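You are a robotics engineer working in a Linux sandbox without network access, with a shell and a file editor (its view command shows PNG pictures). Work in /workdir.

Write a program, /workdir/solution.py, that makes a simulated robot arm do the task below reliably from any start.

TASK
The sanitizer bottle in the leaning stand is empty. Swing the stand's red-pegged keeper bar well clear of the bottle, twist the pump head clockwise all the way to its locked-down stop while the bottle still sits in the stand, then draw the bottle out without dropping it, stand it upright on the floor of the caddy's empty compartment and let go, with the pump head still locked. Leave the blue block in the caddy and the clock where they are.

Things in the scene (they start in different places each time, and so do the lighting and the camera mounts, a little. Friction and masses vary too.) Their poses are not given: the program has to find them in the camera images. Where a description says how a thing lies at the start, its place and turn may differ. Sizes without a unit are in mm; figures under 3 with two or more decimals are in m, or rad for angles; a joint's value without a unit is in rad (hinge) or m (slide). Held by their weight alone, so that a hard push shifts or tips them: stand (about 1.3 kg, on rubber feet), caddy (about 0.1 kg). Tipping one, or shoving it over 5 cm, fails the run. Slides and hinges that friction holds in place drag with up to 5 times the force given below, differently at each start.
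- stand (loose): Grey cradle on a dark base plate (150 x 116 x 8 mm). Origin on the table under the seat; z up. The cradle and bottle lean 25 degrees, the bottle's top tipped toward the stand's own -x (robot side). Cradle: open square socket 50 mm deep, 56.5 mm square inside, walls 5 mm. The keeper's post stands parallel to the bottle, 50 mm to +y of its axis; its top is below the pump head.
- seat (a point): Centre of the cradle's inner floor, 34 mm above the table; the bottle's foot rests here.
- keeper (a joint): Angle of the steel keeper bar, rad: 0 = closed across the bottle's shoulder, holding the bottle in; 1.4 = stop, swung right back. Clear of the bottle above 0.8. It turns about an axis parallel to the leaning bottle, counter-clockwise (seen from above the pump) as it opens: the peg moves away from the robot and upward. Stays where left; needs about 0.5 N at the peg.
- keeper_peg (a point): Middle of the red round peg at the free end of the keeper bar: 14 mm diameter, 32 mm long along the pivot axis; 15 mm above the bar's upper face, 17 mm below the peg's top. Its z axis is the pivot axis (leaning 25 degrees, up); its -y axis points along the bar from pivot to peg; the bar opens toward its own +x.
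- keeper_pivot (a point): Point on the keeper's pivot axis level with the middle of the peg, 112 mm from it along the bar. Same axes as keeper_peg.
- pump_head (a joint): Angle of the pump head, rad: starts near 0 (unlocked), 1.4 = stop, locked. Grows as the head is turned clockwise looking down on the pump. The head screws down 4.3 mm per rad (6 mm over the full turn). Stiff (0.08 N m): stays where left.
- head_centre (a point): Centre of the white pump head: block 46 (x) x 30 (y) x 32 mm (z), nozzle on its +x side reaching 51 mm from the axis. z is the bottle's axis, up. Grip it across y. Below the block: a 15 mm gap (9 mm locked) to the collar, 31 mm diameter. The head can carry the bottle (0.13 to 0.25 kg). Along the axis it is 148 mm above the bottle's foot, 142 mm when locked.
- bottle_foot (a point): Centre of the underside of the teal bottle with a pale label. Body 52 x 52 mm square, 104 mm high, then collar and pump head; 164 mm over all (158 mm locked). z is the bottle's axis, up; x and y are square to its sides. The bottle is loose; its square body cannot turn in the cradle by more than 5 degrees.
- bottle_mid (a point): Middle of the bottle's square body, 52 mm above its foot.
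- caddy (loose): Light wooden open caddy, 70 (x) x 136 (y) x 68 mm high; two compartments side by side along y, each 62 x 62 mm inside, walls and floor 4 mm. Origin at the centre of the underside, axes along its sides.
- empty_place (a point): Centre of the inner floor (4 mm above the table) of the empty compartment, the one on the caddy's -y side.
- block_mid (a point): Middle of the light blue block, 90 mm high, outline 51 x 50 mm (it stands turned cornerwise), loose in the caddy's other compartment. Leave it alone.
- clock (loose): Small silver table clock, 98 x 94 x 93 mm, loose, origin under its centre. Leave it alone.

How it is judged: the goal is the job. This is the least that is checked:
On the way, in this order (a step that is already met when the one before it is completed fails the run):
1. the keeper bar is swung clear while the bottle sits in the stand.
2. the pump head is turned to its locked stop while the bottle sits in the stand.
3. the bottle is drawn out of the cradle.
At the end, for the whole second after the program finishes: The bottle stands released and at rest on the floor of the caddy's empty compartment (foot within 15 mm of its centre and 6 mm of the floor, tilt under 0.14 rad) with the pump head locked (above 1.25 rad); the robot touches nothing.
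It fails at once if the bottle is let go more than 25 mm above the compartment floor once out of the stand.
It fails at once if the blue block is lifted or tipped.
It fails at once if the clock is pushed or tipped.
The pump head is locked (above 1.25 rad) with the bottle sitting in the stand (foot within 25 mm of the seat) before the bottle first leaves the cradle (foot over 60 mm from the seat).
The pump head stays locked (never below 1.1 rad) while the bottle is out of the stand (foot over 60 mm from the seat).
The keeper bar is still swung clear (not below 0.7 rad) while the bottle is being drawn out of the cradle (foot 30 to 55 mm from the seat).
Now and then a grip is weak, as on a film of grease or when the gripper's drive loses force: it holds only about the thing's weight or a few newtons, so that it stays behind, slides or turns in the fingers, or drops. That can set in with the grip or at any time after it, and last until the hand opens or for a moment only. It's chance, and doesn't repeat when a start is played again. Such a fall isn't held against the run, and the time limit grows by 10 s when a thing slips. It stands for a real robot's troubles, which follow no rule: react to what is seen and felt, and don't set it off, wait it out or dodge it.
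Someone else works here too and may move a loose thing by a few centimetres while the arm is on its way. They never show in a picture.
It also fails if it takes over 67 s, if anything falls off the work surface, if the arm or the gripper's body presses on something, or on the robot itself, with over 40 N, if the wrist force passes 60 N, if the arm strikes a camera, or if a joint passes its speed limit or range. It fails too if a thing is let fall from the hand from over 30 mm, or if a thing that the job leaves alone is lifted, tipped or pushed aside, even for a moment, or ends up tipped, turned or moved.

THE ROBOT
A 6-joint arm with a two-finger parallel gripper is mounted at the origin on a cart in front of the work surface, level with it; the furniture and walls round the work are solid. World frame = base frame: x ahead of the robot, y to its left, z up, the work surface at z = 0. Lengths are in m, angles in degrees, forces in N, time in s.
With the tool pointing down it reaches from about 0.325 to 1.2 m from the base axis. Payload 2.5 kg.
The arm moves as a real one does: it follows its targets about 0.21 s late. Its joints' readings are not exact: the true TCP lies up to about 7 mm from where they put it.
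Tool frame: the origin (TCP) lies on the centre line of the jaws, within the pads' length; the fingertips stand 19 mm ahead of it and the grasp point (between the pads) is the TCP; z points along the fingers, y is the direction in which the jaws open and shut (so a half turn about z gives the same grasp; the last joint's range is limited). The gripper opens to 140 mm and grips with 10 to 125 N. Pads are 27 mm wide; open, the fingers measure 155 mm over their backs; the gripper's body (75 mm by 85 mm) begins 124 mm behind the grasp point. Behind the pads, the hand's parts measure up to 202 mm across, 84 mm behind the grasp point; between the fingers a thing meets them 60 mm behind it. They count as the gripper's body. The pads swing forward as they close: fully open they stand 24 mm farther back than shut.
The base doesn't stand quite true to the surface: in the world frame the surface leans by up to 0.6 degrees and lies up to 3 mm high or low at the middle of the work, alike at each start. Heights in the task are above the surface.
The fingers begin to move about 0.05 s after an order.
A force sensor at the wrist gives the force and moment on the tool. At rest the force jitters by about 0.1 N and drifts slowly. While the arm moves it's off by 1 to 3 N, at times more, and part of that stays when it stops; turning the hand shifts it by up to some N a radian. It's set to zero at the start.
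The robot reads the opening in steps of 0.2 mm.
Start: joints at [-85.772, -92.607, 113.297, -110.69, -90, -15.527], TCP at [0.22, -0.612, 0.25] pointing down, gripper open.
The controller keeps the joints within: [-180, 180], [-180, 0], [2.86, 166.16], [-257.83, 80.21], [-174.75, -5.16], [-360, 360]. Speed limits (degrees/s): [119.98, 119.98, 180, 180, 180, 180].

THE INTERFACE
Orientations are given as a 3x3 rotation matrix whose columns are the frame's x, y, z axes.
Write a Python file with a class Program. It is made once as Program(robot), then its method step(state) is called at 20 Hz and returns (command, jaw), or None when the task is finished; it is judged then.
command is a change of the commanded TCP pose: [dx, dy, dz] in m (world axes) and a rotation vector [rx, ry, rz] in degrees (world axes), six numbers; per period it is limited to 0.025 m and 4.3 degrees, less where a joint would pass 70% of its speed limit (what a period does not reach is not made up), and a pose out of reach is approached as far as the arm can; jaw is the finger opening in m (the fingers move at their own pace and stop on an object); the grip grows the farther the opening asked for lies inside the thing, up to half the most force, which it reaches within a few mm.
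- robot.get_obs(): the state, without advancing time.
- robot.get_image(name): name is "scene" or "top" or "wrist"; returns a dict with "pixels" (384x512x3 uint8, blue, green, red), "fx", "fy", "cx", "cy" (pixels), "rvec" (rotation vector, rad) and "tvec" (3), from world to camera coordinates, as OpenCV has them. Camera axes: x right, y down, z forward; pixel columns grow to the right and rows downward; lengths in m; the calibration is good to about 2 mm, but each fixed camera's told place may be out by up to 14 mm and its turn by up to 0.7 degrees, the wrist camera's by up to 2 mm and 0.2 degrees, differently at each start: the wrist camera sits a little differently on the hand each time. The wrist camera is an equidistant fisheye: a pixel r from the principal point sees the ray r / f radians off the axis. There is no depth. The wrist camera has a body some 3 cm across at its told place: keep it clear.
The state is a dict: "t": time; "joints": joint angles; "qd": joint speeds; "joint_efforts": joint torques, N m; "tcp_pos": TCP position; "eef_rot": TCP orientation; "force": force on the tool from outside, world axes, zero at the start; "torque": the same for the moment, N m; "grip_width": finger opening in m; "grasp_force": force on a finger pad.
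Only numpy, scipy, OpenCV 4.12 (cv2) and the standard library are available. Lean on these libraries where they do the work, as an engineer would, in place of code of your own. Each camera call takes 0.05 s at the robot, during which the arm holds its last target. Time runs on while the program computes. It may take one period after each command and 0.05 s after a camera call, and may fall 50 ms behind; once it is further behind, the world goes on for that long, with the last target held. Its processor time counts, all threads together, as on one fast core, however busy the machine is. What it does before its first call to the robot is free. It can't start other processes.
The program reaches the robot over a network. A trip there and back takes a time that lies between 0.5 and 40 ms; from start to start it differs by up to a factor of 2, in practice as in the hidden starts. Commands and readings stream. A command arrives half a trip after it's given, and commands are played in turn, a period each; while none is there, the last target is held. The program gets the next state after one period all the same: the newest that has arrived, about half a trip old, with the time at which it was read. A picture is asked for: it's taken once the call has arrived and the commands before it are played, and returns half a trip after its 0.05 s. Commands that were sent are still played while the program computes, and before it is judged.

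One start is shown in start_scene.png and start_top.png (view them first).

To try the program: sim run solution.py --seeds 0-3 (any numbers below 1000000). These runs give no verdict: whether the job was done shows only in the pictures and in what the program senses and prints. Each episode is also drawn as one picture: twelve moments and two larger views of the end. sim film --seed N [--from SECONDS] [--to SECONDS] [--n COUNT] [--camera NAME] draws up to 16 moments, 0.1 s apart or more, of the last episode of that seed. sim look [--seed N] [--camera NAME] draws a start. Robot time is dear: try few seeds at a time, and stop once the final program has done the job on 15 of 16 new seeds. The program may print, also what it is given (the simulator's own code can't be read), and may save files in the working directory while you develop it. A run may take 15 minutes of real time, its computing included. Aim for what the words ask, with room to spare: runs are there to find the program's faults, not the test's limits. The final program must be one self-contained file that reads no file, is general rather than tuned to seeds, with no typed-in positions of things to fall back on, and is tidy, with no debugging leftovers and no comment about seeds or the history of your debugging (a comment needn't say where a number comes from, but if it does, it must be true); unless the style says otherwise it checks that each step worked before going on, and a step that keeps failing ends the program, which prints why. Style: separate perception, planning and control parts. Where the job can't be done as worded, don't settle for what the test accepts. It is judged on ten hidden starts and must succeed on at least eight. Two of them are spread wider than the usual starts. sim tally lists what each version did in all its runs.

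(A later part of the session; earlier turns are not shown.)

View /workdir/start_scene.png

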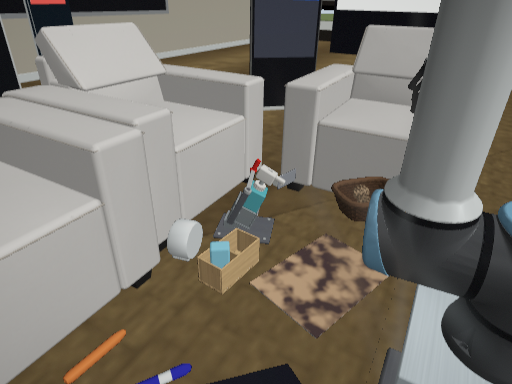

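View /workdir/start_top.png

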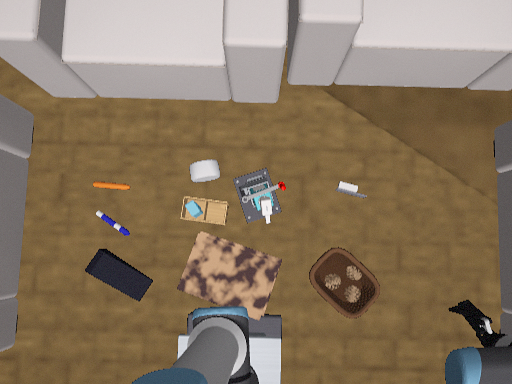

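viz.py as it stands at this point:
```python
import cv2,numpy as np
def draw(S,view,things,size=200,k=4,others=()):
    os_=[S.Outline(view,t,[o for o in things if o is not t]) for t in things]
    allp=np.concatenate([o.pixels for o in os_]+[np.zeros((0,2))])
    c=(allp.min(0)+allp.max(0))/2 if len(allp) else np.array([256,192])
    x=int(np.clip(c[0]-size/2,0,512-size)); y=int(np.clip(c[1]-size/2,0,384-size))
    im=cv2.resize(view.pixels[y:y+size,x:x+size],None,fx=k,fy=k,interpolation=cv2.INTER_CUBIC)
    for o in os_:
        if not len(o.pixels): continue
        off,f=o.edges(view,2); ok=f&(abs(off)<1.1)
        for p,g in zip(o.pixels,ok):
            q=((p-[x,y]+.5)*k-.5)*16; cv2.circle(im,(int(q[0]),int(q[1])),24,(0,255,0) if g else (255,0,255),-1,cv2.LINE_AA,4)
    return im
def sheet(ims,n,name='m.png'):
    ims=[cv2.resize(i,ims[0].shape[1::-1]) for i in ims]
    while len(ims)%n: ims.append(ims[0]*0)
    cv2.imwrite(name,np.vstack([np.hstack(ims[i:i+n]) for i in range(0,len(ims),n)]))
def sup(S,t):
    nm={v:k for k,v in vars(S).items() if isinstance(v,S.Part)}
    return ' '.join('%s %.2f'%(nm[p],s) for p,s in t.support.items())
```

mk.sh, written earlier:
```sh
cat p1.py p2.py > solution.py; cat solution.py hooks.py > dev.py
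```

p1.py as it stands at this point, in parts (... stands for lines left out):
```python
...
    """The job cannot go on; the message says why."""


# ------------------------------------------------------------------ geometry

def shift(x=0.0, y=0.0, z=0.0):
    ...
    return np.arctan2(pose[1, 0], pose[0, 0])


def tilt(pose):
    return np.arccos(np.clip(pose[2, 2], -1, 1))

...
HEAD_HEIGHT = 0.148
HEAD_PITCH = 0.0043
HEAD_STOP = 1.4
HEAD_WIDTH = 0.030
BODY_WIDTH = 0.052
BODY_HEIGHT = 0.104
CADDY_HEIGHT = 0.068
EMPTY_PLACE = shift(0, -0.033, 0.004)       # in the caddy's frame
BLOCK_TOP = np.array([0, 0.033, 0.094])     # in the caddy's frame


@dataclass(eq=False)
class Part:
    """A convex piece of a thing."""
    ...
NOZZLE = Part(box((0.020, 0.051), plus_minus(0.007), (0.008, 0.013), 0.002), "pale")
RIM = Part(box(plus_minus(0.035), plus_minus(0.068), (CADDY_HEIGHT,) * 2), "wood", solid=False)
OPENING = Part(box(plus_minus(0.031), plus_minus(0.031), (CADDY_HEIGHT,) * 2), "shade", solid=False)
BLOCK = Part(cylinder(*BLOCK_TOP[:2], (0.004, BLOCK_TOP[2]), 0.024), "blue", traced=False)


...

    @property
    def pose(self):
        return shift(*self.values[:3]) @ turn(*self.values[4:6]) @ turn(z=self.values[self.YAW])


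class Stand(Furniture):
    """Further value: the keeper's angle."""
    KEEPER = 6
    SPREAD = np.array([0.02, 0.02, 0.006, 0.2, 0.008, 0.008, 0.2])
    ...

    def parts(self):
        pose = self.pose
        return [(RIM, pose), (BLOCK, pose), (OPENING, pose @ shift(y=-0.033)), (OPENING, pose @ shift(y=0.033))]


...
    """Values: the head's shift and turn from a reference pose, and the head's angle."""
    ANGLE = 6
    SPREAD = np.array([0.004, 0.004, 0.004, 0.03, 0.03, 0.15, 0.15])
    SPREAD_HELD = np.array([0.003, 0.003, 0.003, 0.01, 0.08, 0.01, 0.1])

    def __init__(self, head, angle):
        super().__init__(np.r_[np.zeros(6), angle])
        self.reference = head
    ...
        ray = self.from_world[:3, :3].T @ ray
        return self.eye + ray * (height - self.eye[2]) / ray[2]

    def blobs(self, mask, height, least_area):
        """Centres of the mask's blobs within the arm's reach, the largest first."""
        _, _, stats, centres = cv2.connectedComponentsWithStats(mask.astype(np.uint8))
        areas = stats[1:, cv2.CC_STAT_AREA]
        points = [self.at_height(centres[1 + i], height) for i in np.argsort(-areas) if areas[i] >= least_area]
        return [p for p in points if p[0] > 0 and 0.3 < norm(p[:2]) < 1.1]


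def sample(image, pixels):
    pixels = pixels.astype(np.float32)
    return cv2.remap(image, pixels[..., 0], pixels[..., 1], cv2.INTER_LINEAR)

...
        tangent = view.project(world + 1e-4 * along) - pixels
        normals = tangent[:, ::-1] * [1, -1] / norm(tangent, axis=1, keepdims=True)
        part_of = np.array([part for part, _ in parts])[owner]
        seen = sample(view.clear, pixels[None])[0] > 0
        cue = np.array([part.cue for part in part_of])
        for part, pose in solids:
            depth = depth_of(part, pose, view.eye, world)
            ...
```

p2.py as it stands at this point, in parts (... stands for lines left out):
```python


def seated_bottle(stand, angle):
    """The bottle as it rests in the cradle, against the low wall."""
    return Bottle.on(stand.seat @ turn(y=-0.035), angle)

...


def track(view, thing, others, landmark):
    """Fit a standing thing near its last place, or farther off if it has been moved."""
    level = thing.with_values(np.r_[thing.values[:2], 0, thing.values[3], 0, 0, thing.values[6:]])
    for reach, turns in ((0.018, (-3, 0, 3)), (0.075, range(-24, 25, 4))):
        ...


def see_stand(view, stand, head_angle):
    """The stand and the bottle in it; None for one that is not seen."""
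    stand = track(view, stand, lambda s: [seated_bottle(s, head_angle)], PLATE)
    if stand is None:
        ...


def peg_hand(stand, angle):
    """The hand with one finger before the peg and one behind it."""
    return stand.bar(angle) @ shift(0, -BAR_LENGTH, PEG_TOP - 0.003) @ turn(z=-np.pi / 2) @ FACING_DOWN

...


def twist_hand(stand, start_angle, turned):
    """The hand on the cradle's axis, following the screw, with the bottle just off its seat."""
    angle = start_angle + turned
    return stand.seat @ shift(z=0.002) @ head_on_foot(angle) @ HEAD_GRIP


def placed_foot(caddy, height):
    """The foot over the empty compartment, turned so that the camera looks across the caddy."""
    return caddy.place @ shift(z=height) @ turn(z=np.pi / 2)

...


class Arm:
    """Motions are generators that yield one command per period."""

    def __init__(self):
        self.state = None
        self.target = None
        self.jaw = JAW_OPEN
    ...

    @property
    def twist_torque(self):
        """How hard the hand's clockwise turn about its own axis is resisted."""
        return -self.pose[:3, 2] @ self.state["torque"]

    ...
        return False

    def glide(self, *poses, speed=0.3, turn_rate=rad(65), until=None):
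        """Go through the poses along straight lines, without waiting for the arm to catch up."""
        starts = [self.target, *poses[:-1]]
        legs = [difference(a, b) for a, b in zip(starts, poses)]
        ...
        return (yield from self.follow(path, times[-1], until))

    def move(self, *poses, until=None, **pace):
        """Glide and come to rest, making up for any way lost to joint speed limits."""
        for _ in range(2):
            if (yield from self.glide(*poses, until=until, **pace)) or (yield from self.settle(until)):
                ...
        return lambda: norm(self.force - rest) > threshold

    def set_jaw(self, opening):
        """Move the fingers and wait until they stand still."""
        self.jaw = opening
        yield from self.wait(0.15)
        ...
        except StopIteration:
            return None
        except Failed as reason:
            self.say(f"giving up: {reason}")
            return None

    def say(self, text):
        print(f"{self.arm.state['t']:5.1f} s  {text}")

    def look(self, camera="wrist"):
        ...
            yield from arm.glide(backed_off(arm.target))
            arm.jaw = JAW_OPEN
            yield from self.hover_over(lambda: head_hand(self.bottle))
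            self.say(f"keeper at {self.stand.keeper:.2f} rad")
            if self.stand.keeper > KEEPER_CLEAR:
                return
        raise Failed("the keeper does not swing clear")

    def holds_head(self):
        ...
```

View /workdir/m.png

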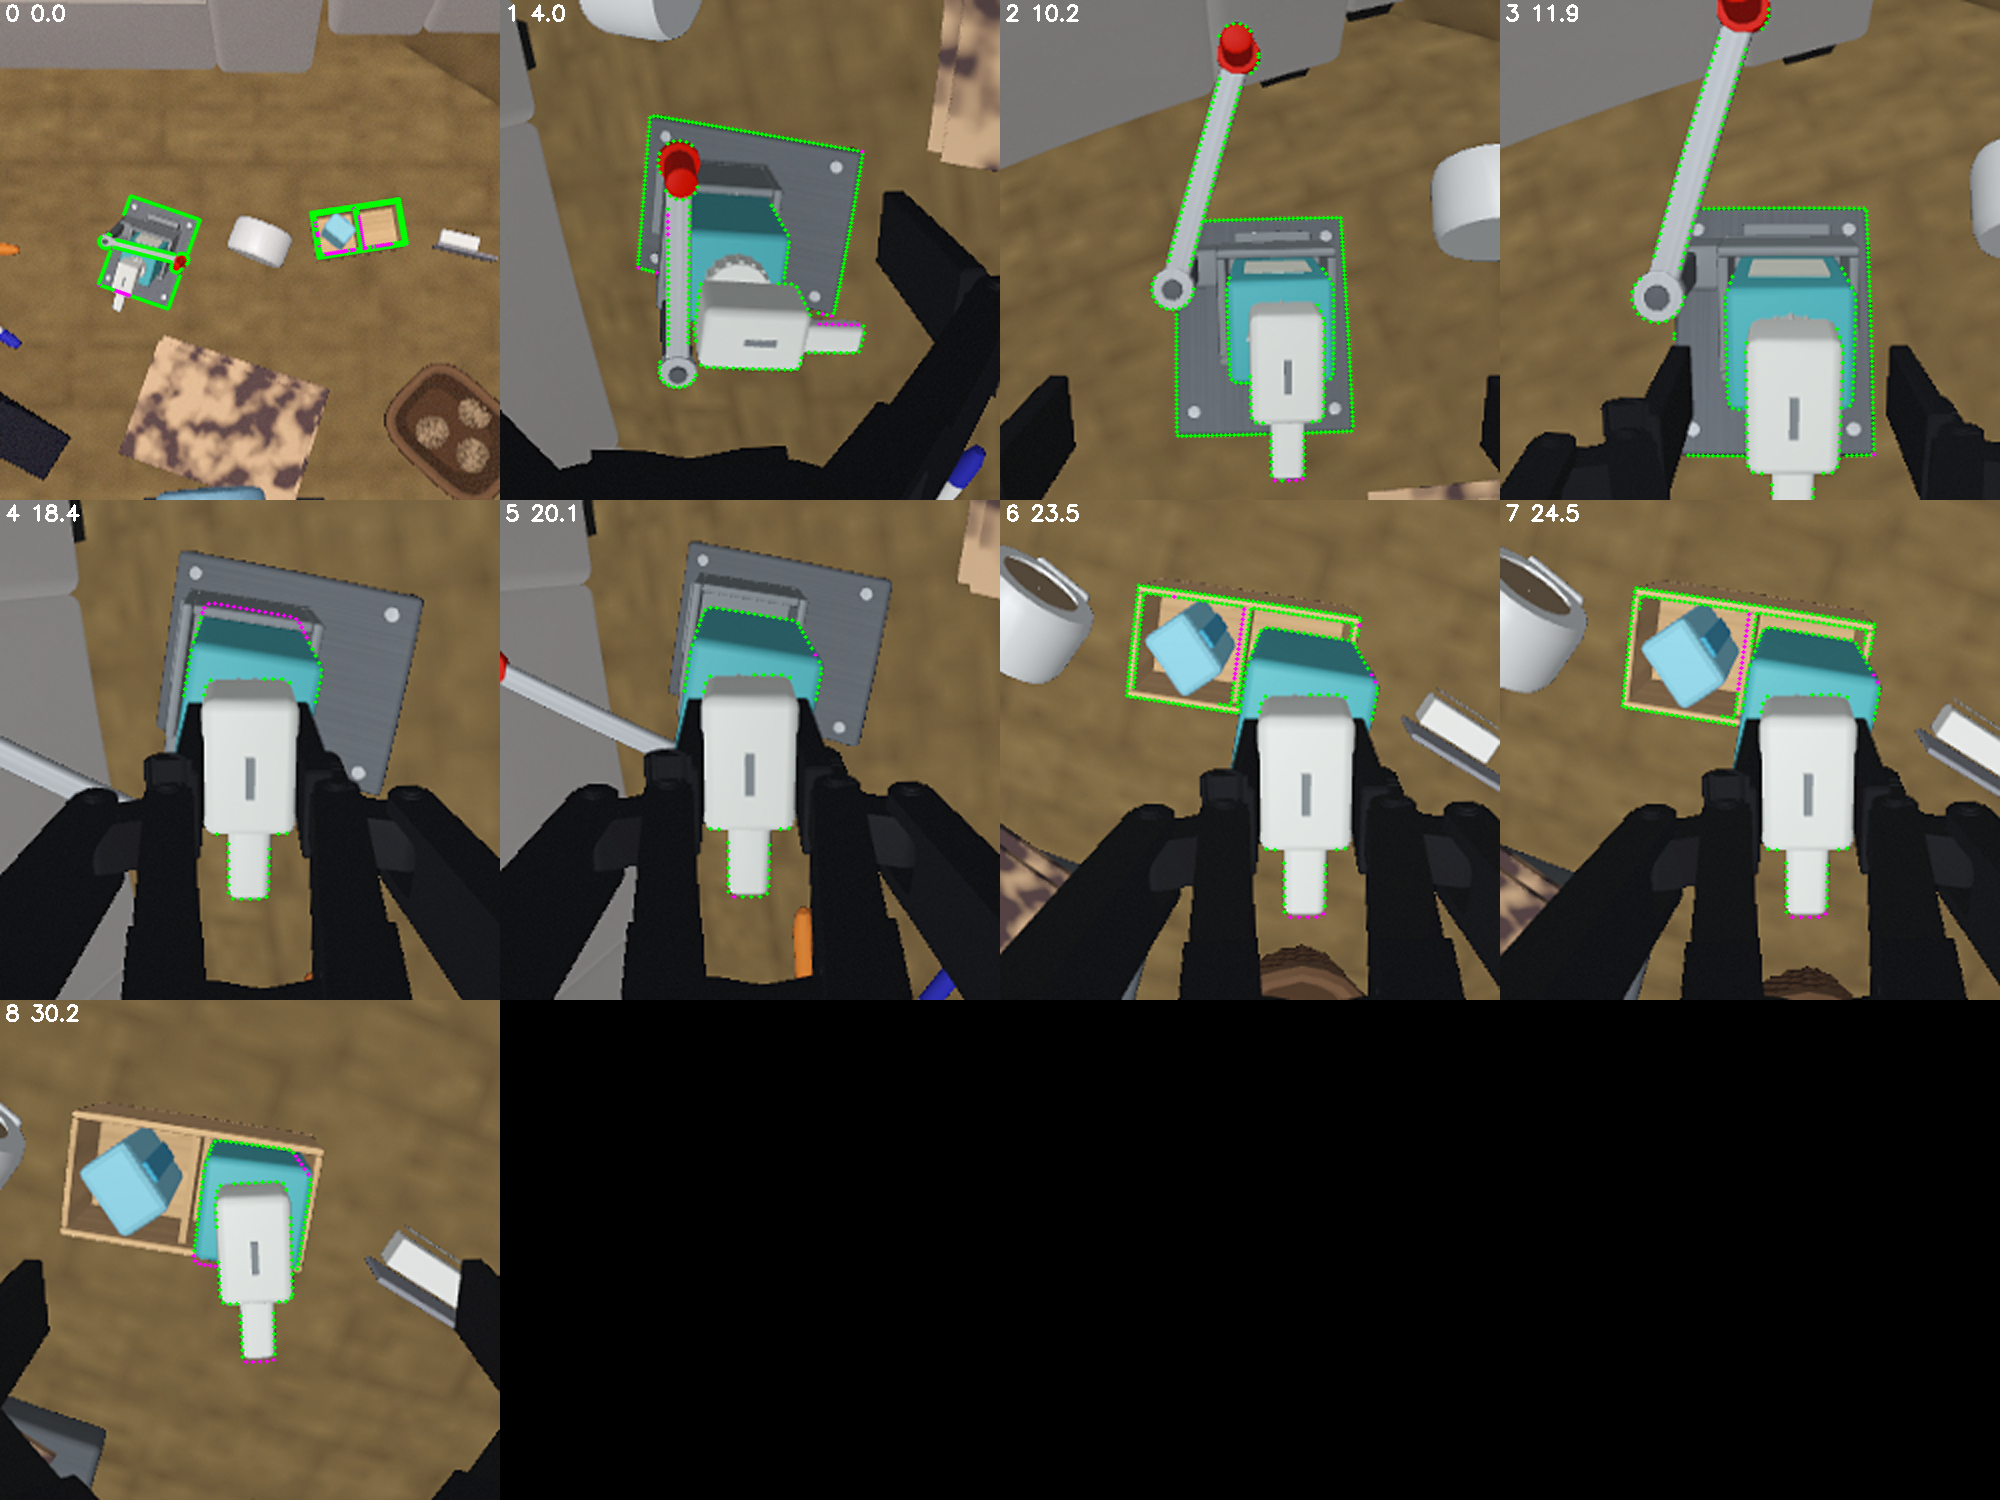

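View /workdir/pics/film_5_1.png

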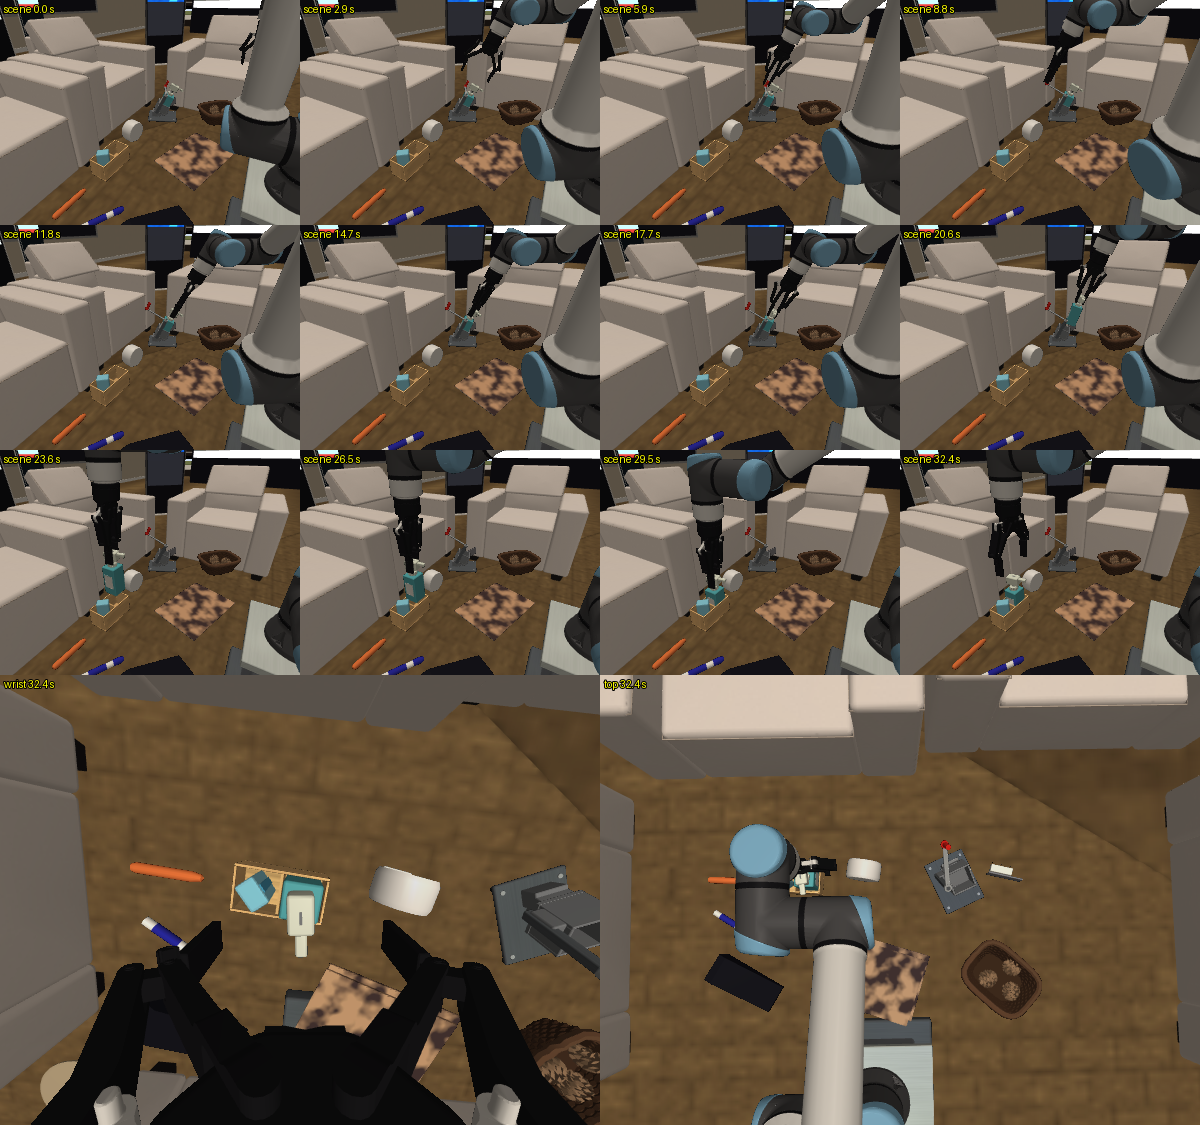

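```bash
cd /workdir; python3 - <<'E'
s=open('p1.py').read()
def rep(a,b):
    global s
    assert s.count(a)==1,a
    s=s.replace(a,b)
rep("from copy","from collections import deque\nfrom copy")
rep('''# ------------------------------------------------------------------ geometry''','''class Setback(Exception):
    """A step did not work, but the bottle can be found and tried again."""


# ------------------------------------------------------------------ geometry''')
rep('BLOCK = Part(','WALLS = Part(box(plus_minus(0.035), plus_minus(0.068), (0, CADDY_HEIGHT - 0.002)), "brown", traced=False)\nBLOCK = Part(')
rep("        return [(RIM, pose), (BLOCK, pose), (OPENING, pose @ shift(y=-0.033)), (OPENING, pose @ shift(y=0.033))]",
"        return ([(part, pose) for part in (RIM, WALLS, BLOCK)]\n                + [(OPENING, pose @ shift(y=y)) for y in (-0.033, 0.033)])")
rep("0.01, 0.08, 0.01, 0.1])\n","0.01, 0.08, 0.01, 0.1])\n    SPREAD_LOOSE = np.array([0.01, 0.01, 0.01, 0.15, 0.15, 0.15, 0.05])\n")
rep("HEAD_WIDTH = 0.030\n","HEAD_WIDTH = 0.030\nBODY_PLAY = rad(5)\n")
rep('''def tilt(pose):''','''def gap(start, end):
    """Distance and angle between two poses."""
    offset, rotvec = difference(start, end)
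    return norm(offset), norm(rotvec)


def tilt(pose):''')
rep('''def sample(image, pixels):
''','''def sample(image, pixels):
''')
rep("        seen = sample(view.clear, pixels[None])[0] > 0\n","        seen = sample(view.clear, pixels[None])[0] > 0\n")
open('p1.py','w').write(s)
E
cat > p2.py <<'E'


def seated_bottle(stand, angle):
    """The bottle as it rests in the cradle, against the low wall."""
    return Bottle.on(stand.seat @ turn(y=-0.035), angle)


def find_stand(view):
    """Look for the stand round the red blobs of a picture from above."""
    red = view.cues["red"]
    peg_on_bar = np.array([0, -BAR_LENGTH, PEG_TOP - 0.016])
    turned = Stand(np.r_[np.zeros(6), 0.05]).varied(Stand.YAW, rad(np.arange(-84, 85, 6)))
    guesses = [stand.moved_to(peg - apply(stand.bar(stand.keeper), peg_on_bar))
               for peg in view.blobs((red > 50) & (red > 0.5 * view.pixels[..., 2]), 0.16, 8)[:4]
               for stand in turned]
    if not guesses:
        return None
    stand = search(view, guesses, reach=0.016)
    stand = refine(view, stand, [seated_bottle(stand, 0)])
    return stand if stand.shows(PLATE) else None


def find_caddy(view):
    """Look for the caddy round the blue blobs of a picture from above."""
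    turned = Caddy(np.zeros(6)).varied(Caddy.YAW, rad(np.arange(-90, 91, 6)))
    guesses = [caddy.moved_to(block - apply(caddy.pose, BLOCK_TOP))
               for block in view.blobs(view.cues["teal"] > 30, BLOCK_TOP[2], 40)[:4]
               for caddy in turned]
    if not guesses:
        return None
    caddy = refine(view, search(view, guesses, reach=0.012, step=0.003), reaches=(2, 2))
    return caddy if caddy.shows(RIM) else None


def find_clocks(view):
    """Centres of the pale things of about the clock's size in a picture from above."""
    pale = (view.cues["pale"] > 140) & (view.cues["slate"] > -35)
    broad = cv2.morphologyEx(pale.astype(np.uint8), cv2.MORPH_OPEN, np.ones((13, 13), np.uint8))
    return view.blobs(broad, 0.07, 200, 1500)


def track(view, thing, others, landmark):
    """Fit a standing thing near its last place, or farther off if it has been moved."""
    level = thing.with_values(np.r_[thing.values[:2], 0, thing.values[3], 0, 0, thing.values[6:]])
    for reach, turns, share in ((0.018, (-3, 0, 3), 0.88), (0.072, range(-24, 25, 4), 0.65)):
        guesses = level.varied(thing.YAW, thing.values[thing.YAW] + rad(turns))
        found = search(view, guesses, others(thing), reach, step=0.003)
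        found = refine(view, found, others(found), (4, 2, 2))
        if found.shows(landmark, share=share):
            return found
    return None


def see_caddy(view, caddy, others=()):
    return track(view, caddy, lambda _: others, RIM)


def see_stand(view, stand, head_angle):
    """The stand and the bottle in it; None for one that is not seen."""
    stand = track(view, stand, lambda s: [seated_bottle(s, head_angle)], PLATE)
    if stand is None:
        return None, None
    others = [seated_bottle(stand, head_angle)]
    stand = search(view, stand.varied(Stand.KEEPER, np.r_[stand.keeper, np.arange(0, 1.41, 0.04)]), others)
    stand = refine(view, stand, others, (3, 2))
    guesses = [seated_bottle(stand, angle) for angle in np.arange(-0.1, 1.51, 0.1)]
    bottle = refine(view, search(view, guesses, [stand], 0.004, 0.002), [stand])
    return stand, bottle if bottle.shows(BODY, HEAD) else None


def see_held_bottle(view, hand, angle, others=()):
    """The bottle held by its head, which may have slid or swung between the pads."""
    guesses = [Bottle(hand @ turn(y=swing) @ shift(z=slide) @ HEAD_GRIP, angle)
               for slide in np.arange(-0.005, 0.031, 0.005) for swing in rad([0, -4, 4, -9, 9, -16, 16, -25, 25])]
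    bottle = refine(view, search(view, guesses, others), others, (5, 3, 2), Bottle.SPREAD_HELD)
    return bottle if bottle.shows(BODY, HEAD, share=0.5) else None


def see_loose_bottle(view, guesses, others, reach=0.012):
    bottle = refine(view, search(view, guesses, others, reach), others, (8, 5, 3, 2), Bottle.SPREAD_LOOSE)
    return bottle if bottle.shows(BODY, HEAD) else None


def find_loose_bottle(view, stand, caddy):
    """Try the bottle upright and on each of its sides at the teal blobs that are not the block."""
    teal = (view.cues["teal"] > 25).astype(np.uint8)
    block = cv2.convexHull(view.project(apply(caddy.pose, BLOCK.points)).astype(np.int32))
    cv2.fillConvexPoly(teal, block, 0)
    teal = cv2.morphologyEx(teal, cv2.MORPH_OPEN, np.ones((3, 3), np.uint8))
    teal = cv2.morphologyEx(teal, cv2.MORPH_CLOSE, np.ones((15, 15), np.uint8))
    on_nozzle = shift(z=0.009) @ turn(y=rad(80.5)) @ turn(z=-np.pi / 2)
    postures = ([shift(z=BODY_HEIGHT / 2), shift(z=BODY_WIDTH / 2) @ on_nozzle]
                + [shift(z=BODY_WIDTH / 2) @ turn(y=np.pi / 2) @ turn(z=roll) for roll in rad([0, 90, 180])])
    for centre in view.blobs(teal, 0.04, 150)[:2]:
        pixel = view.project(centre)
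        guesses = [Bottle.on(shift(*view.at_height(pixel, posture[2, 3] + 0.01)[:2]) @ turn(z=yaw) @ posture
                             @ shift(z=-BODY_HEIGHT / 2), HEAD_STOP)
                   for posture in postures for yaw in rad(np.arange(0, 360, 10))]
        bottle = see_loose_bottle(view, guesses, [stand, caddy], reach=0.024)
        if bottle:
            return bottle
    return None


# ------------------------------------------------------------------ planning

KEEPER_OPEN = 1.28
HOVER = 0.06
CARRY_HEIGHT = 0.135
OVER_STAND_HEIGHT = 0.26
NEAREST_REACH = 0.40
WRIST_LENGTH = 0.34         # from the grasp point back to the arm's wrist

# Balls that cover the half-open hand and its camera: x, y, z in the hand's frame, and radius.
HAND_BALLS = np.array([(0, y, z, radius) for z, width, radius in
                       ((0, 0.045, 0.018), (-0.04, 0.055, 0.025), (-0.085, 0.065, 0.03), (-0.13, 0.03, 0.045))
                       for y in (-width, width)]
                      + [(0, 0, z, 0.06) for z in (-0.18, -0.25, -0.32)] + [(0.08, 0, -0.204, 0.03)])


def backed_off(hand, distance=HOVER):
    return hand @ shift(z=-distance)


def lookout_hand(point):
    """The hand high over a point, looking down with the camera on the far side."""
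    bearing = np.arctan2(point[1], point[0])
    radius = max(norm(point[:2]) - 0.03, NEAREST_REACH)
    return turn(z=bearing) @ shift(radius, 0, 0.32) @ turn(x=np.pi)


def peg_hand(stand, angle):
    """The hand with one finger before the peg and one behind it."""
    return stand.bar(angle) @ shift(0, -BAR_LENGTH, PEG_TOP - 0.003) @ turn(z=-np.pi / 2) @ turn(x=np.pi)


def head_hand(bottle):
    return bottle.head @ HEAD_GRIP


def twist_hand(stand, angle):
    """The hand on the cradle's axis, following the screw, with the bottle just off its seat."""
    return stand.seat @ shift(z=0.002) @ head_on_foot(angle) @ HEAD_GRIP


def upright_foot(position, yaw):
    return shift(*position) @ turn(z=yaw)


def foot_before_stand(stand):
    """The bottle upright in front of the cradle, where it can leave sideways."""
    return stand.pose @ shift(-0.10, 0, CARRY_HEIGHT)


def foot_over_place(caddy, height, back=0.0):
    """The foot over the empty compartment, turned so that the camera looks across the caddy."""
    return caddy.place @ shift(-back, 0, height) @ turn(z=np.pi / 2)


def carry_path(start, goal, stand, caddy, clocks):
    """Upright poses of the foot: round the keeper, and if it can be, not over the clock or the block."""
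    tall = apply(stand.bar(stand.keeper), np.linspace([0, 0, BAR_TOP], [0, -BAR_LENGTH, BAR_TOP], 8))
    a, b = start[:3, 3], goal[:3, 3]
    ticks = np.arange(-0.2, 0.21, 0.025)
    vias = (a + b) / 2 + np.array(list(product(ticks, ticks, [0])))
    vias = vias[norm(vias[:, :2], axis=1) > NEAREST_REACH]
    points = np.concatenate([np.linspace(a, vias, 15), np.linspace(vias, b, 15)])[..., :2]

    def intrusion(point, radius):
        return np.maximum(radius - norm(points - point[:2], axis=2), 0).max(0)

    cost = norm(vias - a, axis=1) + norm(vias - b, axis=1) + 4 * intrusion(apply(caddy.pose, BLOCK_TOP), 0.07)
    cost += 4 * sum(intrusion(clock, 0.12) for clock in clocks)
    cost[sum(intrusion(point, 0.07) for point in tall) > 0] = np.inf
    if np.isfinite(cost).any():
        route = [a, vias[cost.argmin()], b]
    else:
        route = [a, np.r_[a[:2], OVER_STAND_HEIGHT], np.r_[b[:2], OVER_STAND_HEIGHT], b]
    travelled = np.r_[0, np.cumsum(norm(np.diff(route, axis=0), axis=1))]
    yaws = heading(start) + difference(start, goal)[1][2] * travelled / travelled[-1]
    return [upright_foot(point, yaw) for point, yaw in zip(route[:-1], yaws)] + [goal]


def clearance(hand, stand, caddy, clocks):
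    """The room between the hand and the things round it, and between the wrist and the arm's base."""
    centres, radii = apply(hand, HAND_BALLS[:, :3]), HAND_BALLS[:, 3]
    solids = [(CRADLE.points, stand.seat), (POST.points, stand.bar(0)), (BAR.points, stand.bar(stand.keeper)),
              (PEG.points, stand.bar(stand.keeper)), (WALLS.points, caddy.pose), (BLOCK.points, caddy.pose)]
    solids += [(box(plus_minus(0.05), plus_minus(0.05), (0, 0.095)), shift(*clock[:2])) for clock in clocks]
    room = [norm(backed_off(hand, WRIST_LENGTH)[:2, 3]) - 0.28]
    for points, pose in solids:
        local = apply(inv(pose), centres)
        room.append((norm(local - np.clip(local, points.min(0), points.max(0)), axis=1) - radii).min())
    return min(room)


def righting_plan(bottle, stand, caddy, clocks):
    """Hand poses to take a lying bottle by its shoulder and to stand it where it lay.

    The hand slants over the bottle's upper side, so that it is above the surface both times.
    """
    side = max((bottle.foot @ turn(z=k * np.pi / 2) for k in range(4)), key=lambda pose: pose[2, 0])
    middle = apply(side, np.array([0, 0, BODY_HEIGHT / 2]))
    floor = side[2, 3] - BODY_WIDTH / 2 * side[2, 0]
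    plans = []
    for slant, flip, quarter in product(rad([45, 55, 65, 75]), (0, np.pi), range(4)):
        grip = shift(0.008, 0, 0.085) @ turn(y=slant) @ turn(y=np.pi) @ turn(z=flip)
        stood = upright_foot((*middle[:2], floor), np.arctan2(-side[1, 2], -side[0, 2]) + quarter * np.pi / 2)
        take, put = side @ grip, stood @ grip
        room = min(clearance(hand, stand, caddy, clocks) for hand in (take, backed_off(take), put, backed_off(put)))
        effort = slant + gap(take, put)[1] + gap(lookout_hand(middle), take)[1]
        plans.append((min(room, 0.02) - 0.002 * effort, room, take, put))
    _, room, take, put = max(plans, key=lambda plan: plan[0])
    if room < -0.005:
        raise Failed("there is no room for the hand round the fallen bottle")
    return take, put


def is_in_place(foot, caddy):
    offset = (inv(caddy.place) @ foot)[:3, 3]
    return norm(offset[:2]) < 0.012 and abs(offset[2]) < 0.007 and tilt(foot) < 0.1


# ------------------------------------------------------------------- control

PERIOD = 0.05
RAMP = 6                    # periods spent on speeding up, and again on slowing down
JAW_OPEN = 0.14


class Arm:
    """Motions are generators that yield one command per period.

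    Those that take a condition `until` stop when it holds, and then return True.
    """

    def __init__(self):
        self.state = self.pose = self.target = None
        self.jaw = JAW_OPEN

    def update(self, state):
        self.state = state
        self.pose = shift(*state["tcp_pos"])
        self.pose[:3, :3] = state["eef_rot"]
        if self.target is None:
            self.target = self.pose

    @property
    def twist_torque(self):
        """How hard the hand's clockwise turn about its own axis is resisted."""
        return -self.pose[:3, 2] @ self.state["torque"]

    def is_empty(self):
        return self.state["grip_width"] < self.jaw + 0.003

    def grips(self, width):
        """Whether the pads press firmly on something of this width."""
        return abs(self.state["grip_width"] - width) < 0.004 and self.state["grasp_force"] > 25

    def bump(self, threshold):
        """A condition: the force has changed within half a second, which the sensor's offset does not."""
        recent = deque(maxlen=10)

        def felt():
            recent.append(np.array(self.state["force"]))
            return norm(recent[-1] - recent[0]) > threshold
        return felt

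    def command(self, pose):
        offset, rotvec = difference(self.target, pose)
        self.target = pose
        return np.r_[offset, np.degrees(rotvec)]

    def wait(self, duration):
        for _ in range(round(duration / PERIOD)):
            yield np.zeros(6)

    def halt(self):
        """Take back the lead that the target has on the arm, and come to rest."""
        start, (offset, rotvec) = self.target, difference(self.target, self.pose)
        steps = int(max(norm(offset) / 0.012, norm(rotvec) / rad(3))) + 1
        for share in np.arange(1, steps + 1) / steps:
            yield self.command(displaced(start, share * offset, share * rotvec))
        yield from self.wait(0.2)
        yield from self.settle()

    def settle(self, until=None):
        """Wait for the arm to reach its target, or adopt its pose if it stops short."""
        still = 0
        for _ in range(30):
            if until and until():
                yield from self.halt()
                return True
            distance, angle = gap(self.pose, self.target)
            if distance < 0.0005 and angle < rad(0.15):
                return False
            still = still + 1 if np.abs(self.state["qd"]).max() < 0.2 else 0
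            if still > 5:
                break
            yield np.zeros(6)
        self.target = self.pose
        return False

    def follow(self, path, duration, until=None):
        """Send the target along path(0..1), speeding up and slowing down evenly."""
        steps = max(int(np.ceil(duration / PERIOD)), 1) + RAMP
        ticks = np.arange(steps)
        speeds = np.minimum(np.minimum(ticks + 1, steps - ticks), RAMP + 1)
        for progress in np.cumsum(speeds) / speeds.sum():
            if until and until():
                yield from self.halt()
                return True
            yield self.command(path(progress))
        return False

    def glide(self, *poses, speed=0.3, turn_rate=rad(65), until=None):
        """Go through the poses along straight lines, without waiting for the arm to catch up."""
        starts = [self.target, *poses[:-1]]
        legs = [difference(a, b) for a, b in zip(starts, poses)]
        times = np.cumsum([0] + [max(norm(o) / speed, norm(r) / turn_rate, 1e-3) for o, r in legs])

        def path(progress):
            position = np.interp(progress * times[-1], times, np.arange(len(times)))
            leg = min(int(position), len(legs) - 1)
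            return displaced(starts[leg], *[(position - leg) * part for part in legs[leg]])

        return (yield from self.follow(path, times[-1], until))

    def move(self, *poses, until=None, **pace):
        """Glide and come to rest, making up for any way lost to joint speed limits."""
        for route in (poses, poses[-1:], poses[-1:]):
            if (yield from self.glide(*route, until=until, **pace)) or (yield from self.settle(until)):
                return True
            distance, angle = gap(self.target, poses[-1])
            if distance < 0.003 and angle < rad(1):
                return False
        raise Failed(f"the arm cannot reach {np.round(poses[-1][:3, 3], 3)}")

    def set_jaw(self, opening):
        """Move the fingers and wait until they stand still."""
        self.jaw = opening
        yield from self.wait(0.15)
        for _ in range(20):
            before = self.state["grip_width"]
            yield from self.wait(0.1)
            if abs(self.state["grip_width"] - before) < 0.0005:
                return


# ---------------------------------------------------------------------- task

TRIES = 4
BOTTLE_TRIES = 6
KEEPER_CLEAR = 1.05
HEAD_LOCKED = 1.33
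SQUEEZE = 0.012             # how far inside a thing the fingers are sent
JAW_ROUND_PEG = 0.034
JAW_ROUND_HEAD = 0.07
JAW_ROUND_BODY = 0.085


class Program:
    def __init__(self, robot):
        self.robot = robot
        self.arm = Arm()
        self.stand = self.caddy = self.bottle = None
        self.clocks = []
        self.seated = True
        self.foot_in_hand = None
        self.script = self.run()

    def step(self, state):
        self.arm.update(state)
        try:
            return next(self.script), self.arm.jaw
        except StopIteration:
            return None
        except Failed as reason:
            self.say(f"giving up: {reason}")
            return None

    def say(self, text):
        print(f"{self.arm.state['t']:5.1f} s  {text}")

    def run(self):
        self.survey()
        yield from self.open_keeper()
        for _ in range(BOTTLE_TRIES):
            try:
                if self.seated:
                    yield from self.take_from_stand()
                    yield from self.put_in_caddy()
                elif tilt(self.bottle.foot) < rad(40):
                    yield from self.take_from_surface()
                    yield from self.put_in_caddy()
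                else:
                    yield from self.stand_up()
            except Setback as reason:
                self.say(reason)
            yield from self.let_go()
            yield from self.find_bottle()
            if not self.seated and self.bottle.angle < 1.25:
                raise Failed("the pump head has come unlocked out of the stand")
            if is_in_place(self.bottle.foot, self.caddy):
                self.say(f"done: the bottle stands in the caddy, pump head at {self.bottle.angle:.2f} rad")
                return
        raise Failed("the bottle is still not in the caddy after repeated tries")

    # Looking

    def look(self, camera="wrist"):
        return View(self.robot.get_image(camera), fisheye=camera == "wrist")

    def survey(self):
        for _ in range(TRIES):
            view = self.look("top")
            self.stand, self.caddy, self.clocks = find_stand(view), find_caddy(view), find_clocks(view)
            if self.stand and self.caddy:
                self.bottle = seated_bottle(self.stand, 0)
                return
        raise Failed(f"the {'caddy' if self.stand else 'stand'} is not found in the top picture")

    def watch_stand(self, view):
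        """Update the stand and the bottle in it; False if they are not both seen."""
        stand, bottle = see_stand(view, self.stand, self.bottle.angle)
        self.stand, self.bottle = stand or self.stand, bottle or self.bottle
        return bottle is not None

    def watch_resting_bottle(self, view):
        if self.seated:
            return self.watch_stand(view)
        bottle = see_loose_bottle(view, [self.bottle], [self.stand, self.caddy])
        self.bottle = bottle or self.bottle
        return bottle is not None

    def watch_held_bottle(self, view, others=()):
        if self.arm.is_empty():
            raise Setback("the bottle has slipped out of the fingers")
        bottle = see_held_bottle(view, self.arm.pose, self.bottle.angle, others)
        if bottle:
            self.foot_in_hand = inv(self.arm.pose) @ bottle.foot
        self.bottle = bottle or Bottle.on(self.held_foot(), self.bottle.angle)
        return bottle is not None

    def find_bottle(self):
        """Look for the released bottle: from where the hand is, then from high above."""
        last = self.bottle.foot[:3, 3]
        for lookout in (None, last, last * 0.75, self.stand.pose[:3, 3], self.caddy.pose[:3, 3]):
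            if lookout is not None:
                hand = lookout_hand(lookout)
                yield from self.arm.move(displaced(self.arm.target, (0, 0, hand[2, 3] - self.arm.target[2, 3])), hand)
            view = self.look()
            self.seated = norm(last - self.stand.seat[:3, 3]) < 0.2 and self.watch_stand(view)
            if self.seated:
                return
            if norm(last - self.caddy.place[:3, 3]) < 0.2:
                self.caddy = see_caddy(view, self.caddy, [self.bottle]) or self.caddy
            if self.watch_resting_bottle(view):
                return
            bottle = find_loose_bottle(view, self.stand, self.caddy)
            if bottle:
                self.bottle = bottle
                return
        raise Failed("the bottle is nowhere to be seen")

    # Reaching and gripping

    def hover_over(self, grip):
        """Go to just short of grip(), and look again until it no longer changes."""
        distance = HOVER
        for _ in range(TRIES + 1):
            yield from self.arm.move(backed_off(grip(), distance))
            seen = self.watch_resting_bottle(self.look())
            if seen and self.is_lined_up(grip()):
                return
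            distance = HOVER if seen else distance + HOVER
        raise Failed("the bottle cannot be made out where it was")

    def is_lined_up(self, grip):
        distance, angle = gap(self.arm.target, backed_off(grip))
        return distance < 0.02 and angle < 0.3

    def descend(self, grip, jaw):
        """From the hover, bring the fingers round a thing; True if they touch something on the way."""
        self.arm.jaw = jaw
        yield from self.arm.glide(backed_off(grip, 0.045))
        return (yield from self.arm.move(grip, speed=0.07, until=self.arm.bump(5)))

    def grip_head(self):
        arm = self.arm
        if not self.is_lined_up(head_hand(self.bottle)):
            yield from self.hover_over(lambda: head_hand(self.bottle))
        if (yield from self.descend(head_hand(self.bottle), JAW_ROUND_HEAD)):
            raise Setback("the fingers touched something on the way to the pump head")
        self.watch_resting_bottle(self.look())
        distance, angle = gap(arm.target, head_hand(self.bottle))
        if distance > 0.01 or angle > 0.2:
            raise Setback("the pump head is not between the fingers")
        if distance > 0.0015:
            yield from arm.move(head_hand(self.bottle))
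        yield from arm.set_jaw(HEAD_WIDTH - SQUEEZE)
        if not arm.grips(HEAD_WIDTH):
            raise Setback("the grip on the pump head is not firm")
        self.foot_in_hand = inv(arm.pose) @ self.bottle.foot

    def held_foot(self):
        return self.arm.pose @ self.foot_in_hand

    def hand_for(self, foot):
        return foot @ inv(self.foot_in_hand)

    def carry(self, *feet, **pace):
        if (yield from self.arm.move(*map(self.hand_for, feet), until=self.arm.is_empty, **pace)):
            self.bottle = Bottle.on(self.held_foot(), self.bottle.angle)
            raise Setback("the bottle has slipped out of the fingers")

    def lower(self, foot, speed):
        """Move the held bottle to a pose; True if it touches something or is lost first."""
        bump = self.arm.bump(2.5 + 40 * speed)
        return (yield from self.arm.move(self.hand_for(foot), speed=speed,
                                         until=lambda: bump() or self.arm.is_empty()))

    def let_go(self):
        arm = self.arm
        yield from arm.set_jaw(min(max(JAW_ROUND_HEAD, arm.state["grip_width"] + 0.025), JAW_ROUND_BODY))
        yield from arm.glide(backed_off(arm.target, HOVER * 0.75), speed=0.15)
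        arm.jaw = JAW_OPEN
        yield from arm.move(backed_off(arm.target, HOVER * 0.25), speed=0.15)

    # The steps of the job

    def open_keeper(self):
        arm = self.arm
        for _ in range(TRIES):
            yield from self.hover_over(lambda: peg_hand(self.stand, self.stand.keeper))
            stand, start = self.stand, self.stand.keeper
            if not (yield from self.descend(peg_hand(stand, start), JAW_ROUND_PEG)):
                yield from arm.set_jaw(0.017)
                swing = KEEPER_OPEN - start
                yield from arm.follow(lambda u: peg_hand(stand, start + u * swing), swing / rad(50), arm.bump(9))
                yield from arm.settle()
                yield from arm.set_jaw(JAW_ROUND_PEG)
            yield from arm.glide(backed_off(arm.target))
            arm.jaw = JAW_OPEN
            yield from self.hover_over(lambda: head_hand(self.bottle))
            self.say(f"keeper at {self.stand.keeper:.2f} rad")
            if self.stand.keeper > KEEPER_CLEAR and self.stand.shows(BAR):
                return
        raise Failed("the keeper does not swing clear")

    def take_from_stand(self):
        if self.stand.keeper < KEEPER_CLEAR:
            yield from self.open_keeper()
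        yield from self.grip_head()
        yield from self.lock_pump()
        yield from self.draw_out()

    def lock_pump(self):
        """Turn briskly until the stop is near, then slowly until the torque rises."""
        arm, stand, start = self.arm, self.stand, self.bottle.angle
        torques = []

        def grip_yields():
            torques.append(arm.twist_torque)
            return not arm.grips(HEAD_WIDTH)

        def twist(first, last, rate, until):
            return ((yield from arm.follow(lambda u: twist_hand(stand, first + u * (last - first)),
                                           abs(last - first) / rate, until))
                    or (yield from arm.settle(until)))

        yield from arm.glide(twist_hand(stand, start), speed=0.05)
        if start < HEAD_LOCKED:
            if (yield from twist(start, HEAD_STOP, rad(45), grip_yields)):
                raise Setback("the grip gave way while turning the pump head")
            limit = np.percentile(torques, 75) + 0.15
            yield from twist(HEAD_STOP, HEAD_STOP + BODY_PLAY + rad(5), rad(7),
                             lambda: arm.twist_torque > limit or grip_yields())
        yield from arm.move(twist_hand(stand, HEAD_STOP))
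        self.bottle = Bottle(arm.pose @ HEAD_GRIP, HEAD_STOP)
        seen = self.watch_held_bottle(self.look(), [stand])
        if not (seen and arm.grips(HEAD_WIDTH) and self.bottle.angle > HEAD_LOCKED):
            raise Setback("the pump head is not seen locked in a firm grip")
        self.say(f"pump head at {self.bottle.angle:.2f} rad")

    def draw_out(self):
        """Draw the bottle up the cradle, checking before it leaves that it comes along."""
        arm, seat = self.arm, self.stand.seat
        home, held = arm.target, self.foot_in_hand
        jammed = yield from arm.move(displaced(home, 0.028 * seat[:3, 2]), speed=0.08, until=arm.bump(8))
        self.watch_held_bottle(self.look(), [self.stand])
        slid = self.foot_in_hand[2, 3] - held[2, 3]
        if jammed or slid > 0.004 or not arm.grips(HEAD_WIDTH):
            yield from arm.move(backed_off(home, max(slid, 0)), speed=0.03, until=arm.bump(4))
            raise Setback("the bottle does not come out with the hand")
        self.seated = False
        yield from arm.glide(displaced(home, 0.075 * seat[:3, 2]), speed=0.12)
        self.say("bottle drawn out")

    def take_from_surface(self):
        yield from self.grip_head()
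        foot = self.held_foot()
        yield from self.carry(displaced(foot, (0, 0, max(CARRY_HEIGHT - foot[2, 3], 0.02))), speed=0.12)

    def put_in_caddy(self):
        foot = self.arm.target @ self.foot_in_hand
        if tilt(foot) > LEAN / 2 and norm(foot[:3, 3] - self.stand.seat[:3, 3]) < 0.1:
            start = foot_before_stand(self.stand)
        else:
            start = upright_foot(foot[:3, 3], heading(foot))
        goal = foot_over_place(self.caddy, CARRY_HEIGHT, back=0.03)
        yield from self.carry(*carry_path(start, goal, self.stand, self.caddy, self.clocks),
                              speed=0.25, turn_rate=rad(60))
        for _ in range(TRIES):
            yield from self.line_up_over_place()
            for height, speed in ((CADDY_HEIGHT - 0.01, 0.015), (0.005, 0.06), (-0.007, 0.005)):
                if (yield from self.lower(foot_over_place(self.caddy, height), speed)):
                    break
            self.watch_held_bottle(self.look(), [self.caddy])
            height = (inv(self.caddy.place) @ self.held_foot())[2, 3]
            if height < 0.008:
                return
            self.say(f"the bottle is held up {height * 1000:.0f} mm above the caddy's floor")
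            yield from self.carry(displaced(self.held_foot(), (0, 0, 0.11 - height)), speed=0.1)
        raise Failed("the bottle does not go into the compartment")

    def line_up_over_place(self):
        """Bring the foot just above the compartment, seeing the bottle and the caddy in the same picture."""
        back = 0.03
        for _ in range(2 * TRIES):
            view = self.look()
            self.watch_held_bottle(view)
            caddy = see_caddy(view, self.caddy, [self.bottle])
            if caddy is None:
                back += 0.04
                yield from self.carry(foot_over_place(self.caddy, CARRY_HEIGHT + back / 2, back))
                continue
            self.caddy = caddy
            goal = foot_over_place(caddy, CADDY_HEIGHT + 0.003)
            offset, rotvec = difference(self.held_foot(), goal)
            if norm(offset[:2]) < 0.002 and abs(offset[2]) < 0.005 and norm(rotvec) < rad(2):
                return
            if norm(offset[:2]) > 0.008:
                goal = foot_over_place(caddy, BLOCK_TOP[2] + 0.008)
                rise = goal[2, 3] - self.held_foot()[2, 3]
                if rise > 0.005:
                    yield from self.carry(displaced(self.held_foot(), (0, 0, rise)), speed=0.12)
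            yield from self.carry(goal, speed=0.12)
        raise Failed("the bottle cannot be lined up with the caddy")

    def stand_up(self):
        """Set a fallen bottle on its foot, so that it can be taken by the head again."""
        arm = self.arm
        self.say("the bottle lies on its side")
        yield from arm.move(displaced(arm.target, (0, 0, max(0.3 - arm.target[2, 3], 0))))
        take, put = righting_plan(self.bottle, self.stand, self.caddy, self.clocks)
        grip = inv(self.bottle.foot) @ take
        yield from arm.glide(displaced(backed_off(take), (0, 0, 0.15)))
        yield from self.hover_over(lambda: self.bottle.foot @ grip)
        if (yield from self.descend(self.bottle.foot @ grip, JAW_ROUND_BODY)):
            raise Setback("the fingers touched something on the way to the fallen bottle")
        yield from arm.set_jaw(BODY_WIDTH - SQUEEZE)
        if not arm.grips(BODY_WIDTH):
            raise Setback("the grip on the fallen bottle is not firm")
        self.foot_in_hand = inv(grip)
        lying, stood = self.held_foot(), put @ self.foot_in_hand
        yield from self.carry(displaced(lying, (0, 0, 0.19)), displaced(stood, (0, 0, 0.13)),
                              displaced(stood, (0, 0, 0.02)), speed=0.2)
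        yield from self.lower(displaced(stood, (0, 0, -0.02)), 0.012)
        self.bottle = Bottle.on(self.held_foot(), self.bottle.angle)
E
python3 - <<'E'
s=open('/workdir/p1.py').read()
def rep(a,b):
    global s
    assert s.count(a)==1,a
    s=s.replace(a,b)
rep('''turn(z=self.values[self.YAW])
''','''turn(z=self.values[self.YAW])

    def moved_to(self, point):
        return self.with_values(np.r_[point[:2], self.values[2:]])
''')
rep("# in the caddy's frame\n\n","# in the caddy's frame\nHEAD_GRIP = turn(y=np.pi)                   # the hand in the head's frame, camera opposite the nozzle\n\n")
rep("height, least_area):","height, least_area, most_area=np.inf):")
rep("for i in np.argsort(-areas) if areas[i] >= least_area]","for i in np.argsort(-areas)\n                  if least_area <= areas[i] <= most_area]")
open('/workdir/p1.py','w').write(s)
E
sh mk.sh; cat > t2.py <<'E'
import solution as S,pickle,glob,cv2,numpy as np,time
from viz import *
np.set_printoptions(precision=3,suppress=True,linewidth=200)
im0=pickle.load(open('d/x0.pkl','rb'))[0][0][1]
ims=[]
for k in [1,4,7]+list(range(10,22)):
    im=dict(im0); im['pixels']=cv2.imread('pics/look_%d.png'%k); v=S.View(im,False); t=time.time()
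    s,c,cl=S.find_stand(v),S.find_caddy(v),S.find_clocks(v)
    print(k,'%.2f'%(time.time()-t),s.values[[0,1,3,6]],s.support[S.PLATE].round(2),c.values[[0,1,3]],c.support[S.RIM].round(2),cl)
    s=s.varied(6,[1.28])[0]
    p=S.carry_path(S.foot_before_stand(s),S.foot_over_place(c,.135,.03),s,c,cl)
    m=im['pixels'].copy(); cv2.polylines(m,[v.project(np.array([np.r_[q[:2,3],0.05] for q in p])).astype(np.int32)],False,(0,255,0)); ims.append(m[100:300,100:400]); print([q[2,3].round(2) for q in p])
sheet(ims,5)
E
OMP_NUM_THREADS=1 python3 t2.py
```

View /workdir/m.png

```text
1 0.17 [ 0.58   0.109 -0.354  0.098] 0.99 [ 0.596 -0.204  0.139] 0.99 [array([ 0.582, -0.053,  0.07 ])]
[np.float64(0.12), np.float64(0.13), np.float64(0.13)]
4 0.21 [ 0.601 -0.215  0.421  0.061] 1.0 [ 0.593  0.218 -0.061] 0.99 [array([0.617, 0.035, 0.07 ])]
[np.float64(0.12), np.float64(0.13), np.float64(0.14)]
7 0.21 [ 0.503  0.195 -0.172  0.051] 1.0 [ 0.525 -0.258 -0.3  ] 1.0 [array([ 0.628, -0.013,  0.07 ])]
[np.float64(0.1), np.float64(0.12), np.float64(0.13)]
10 0.17 [ 0.6   -0.1    0.122  0.073] 1.0 [ 0.639  0.134 -0.243] 0.97 [array([0.52 , 0.101, 0.07 ])]
[np.float64(0.11), np.float64(0.12), np.float64(0.13)]
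11 0.17 [ 0.572  0.193 -0.203  0.135] 1.0 [ 0.562 -0.13  -0.219] 1.0 [array([0.609, 0.007, 0.07 ])]
[np.float64(0.12), np.float64(0.13), np.float64(0.14)]
12 0.21 [ 0.521 -0.139  0.307  0.037] 1.0 [ 0.617  0.195 -0.32 ] 0.99 [array([0.622, 0.038, 0.07 ])]
[np.float64(0.1), np.float64(0.11), np.float64(0.12)]
13 0.17 [ 0.613  0.13  -0.249  0.102] 1.0 [ 0.574 -0.2   -0.157] 0.99 [array([ 0.646, -0.002,  0.07 ])]
[np.float64(0.1), np.float64(0.11), np.float64(0.12)]
14 0.17 [ 0.576 -0.036  0.115  0.208] 0.99 [0.552 0.142 0.222] 1.0 [array([0.652, 0.158, 0.07 ])]
[np.float64(0.13), np.float64(0.14), np.float64(0.14)]
15 0.18 [ 0.605  0.096 -0.236  0.154] 0.98 [ 0.622 -0.105 -0.079] 0.99 [array([0.48, 0.  , 0.07])]
[np.float64(0.11), np.float64(0.12), np.float64(0.13)]
16 0.18 [ 0.536 -0.114 -0.011  0.169] 0.99 [0.611 0.107 0.26 ] 0.98 [array([ 0.656, -0.061,  0.07 ])]
[np.float64(0.11), np.float64(0.12), np.float64(0.12)]
17 0.18 [ 0.606  0.144 -0.412  0.193] 0.99 [ 0.499 -0.221  0.248] 0.98 [array([ 0.61 , -0.001,  0.07 ])]
[np.float64(0.1), np.float64(0.11), np.float64(0.12)]
18 0.17 [ 0.496  0.2   -0.423  0.136] 0.99 [ 0.602 -0.064 -0.288] 0.99 [array([ 0.474, -0.118,  0.07 ])]
[np.float64(0.12), np.float64(0.13), np.float64(0.13)]
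19 0.17 [ 0.579 -0.198 -0.369  0.055] 0.99 [ 0.625  0.227 -0.315] 0.97 [array([0.631, 0.013, 0.07 ])]
[np.float64(0.1), np.float64(0.11), np.float64(0.12)]
20 0.17 [ 0.501 -0.217 -0.344  0.107] 0.99 [ 0.607  0.109 -0.35 ] 1.0 [array([ 0.573, -0.034,  0.07 ])]
[np.float64(0.13), np.float64(0.13), np.float64(0.13)]
21 0.17 [ 0.576 -0.113  0.335  0.082] 1.0 [0.521 0.173 0.156] 1.0 [array([0.573, 0.032, 0.07 ])]
[np.float64(0.13), np.float64(0.13), np.float64(0.13)]
```

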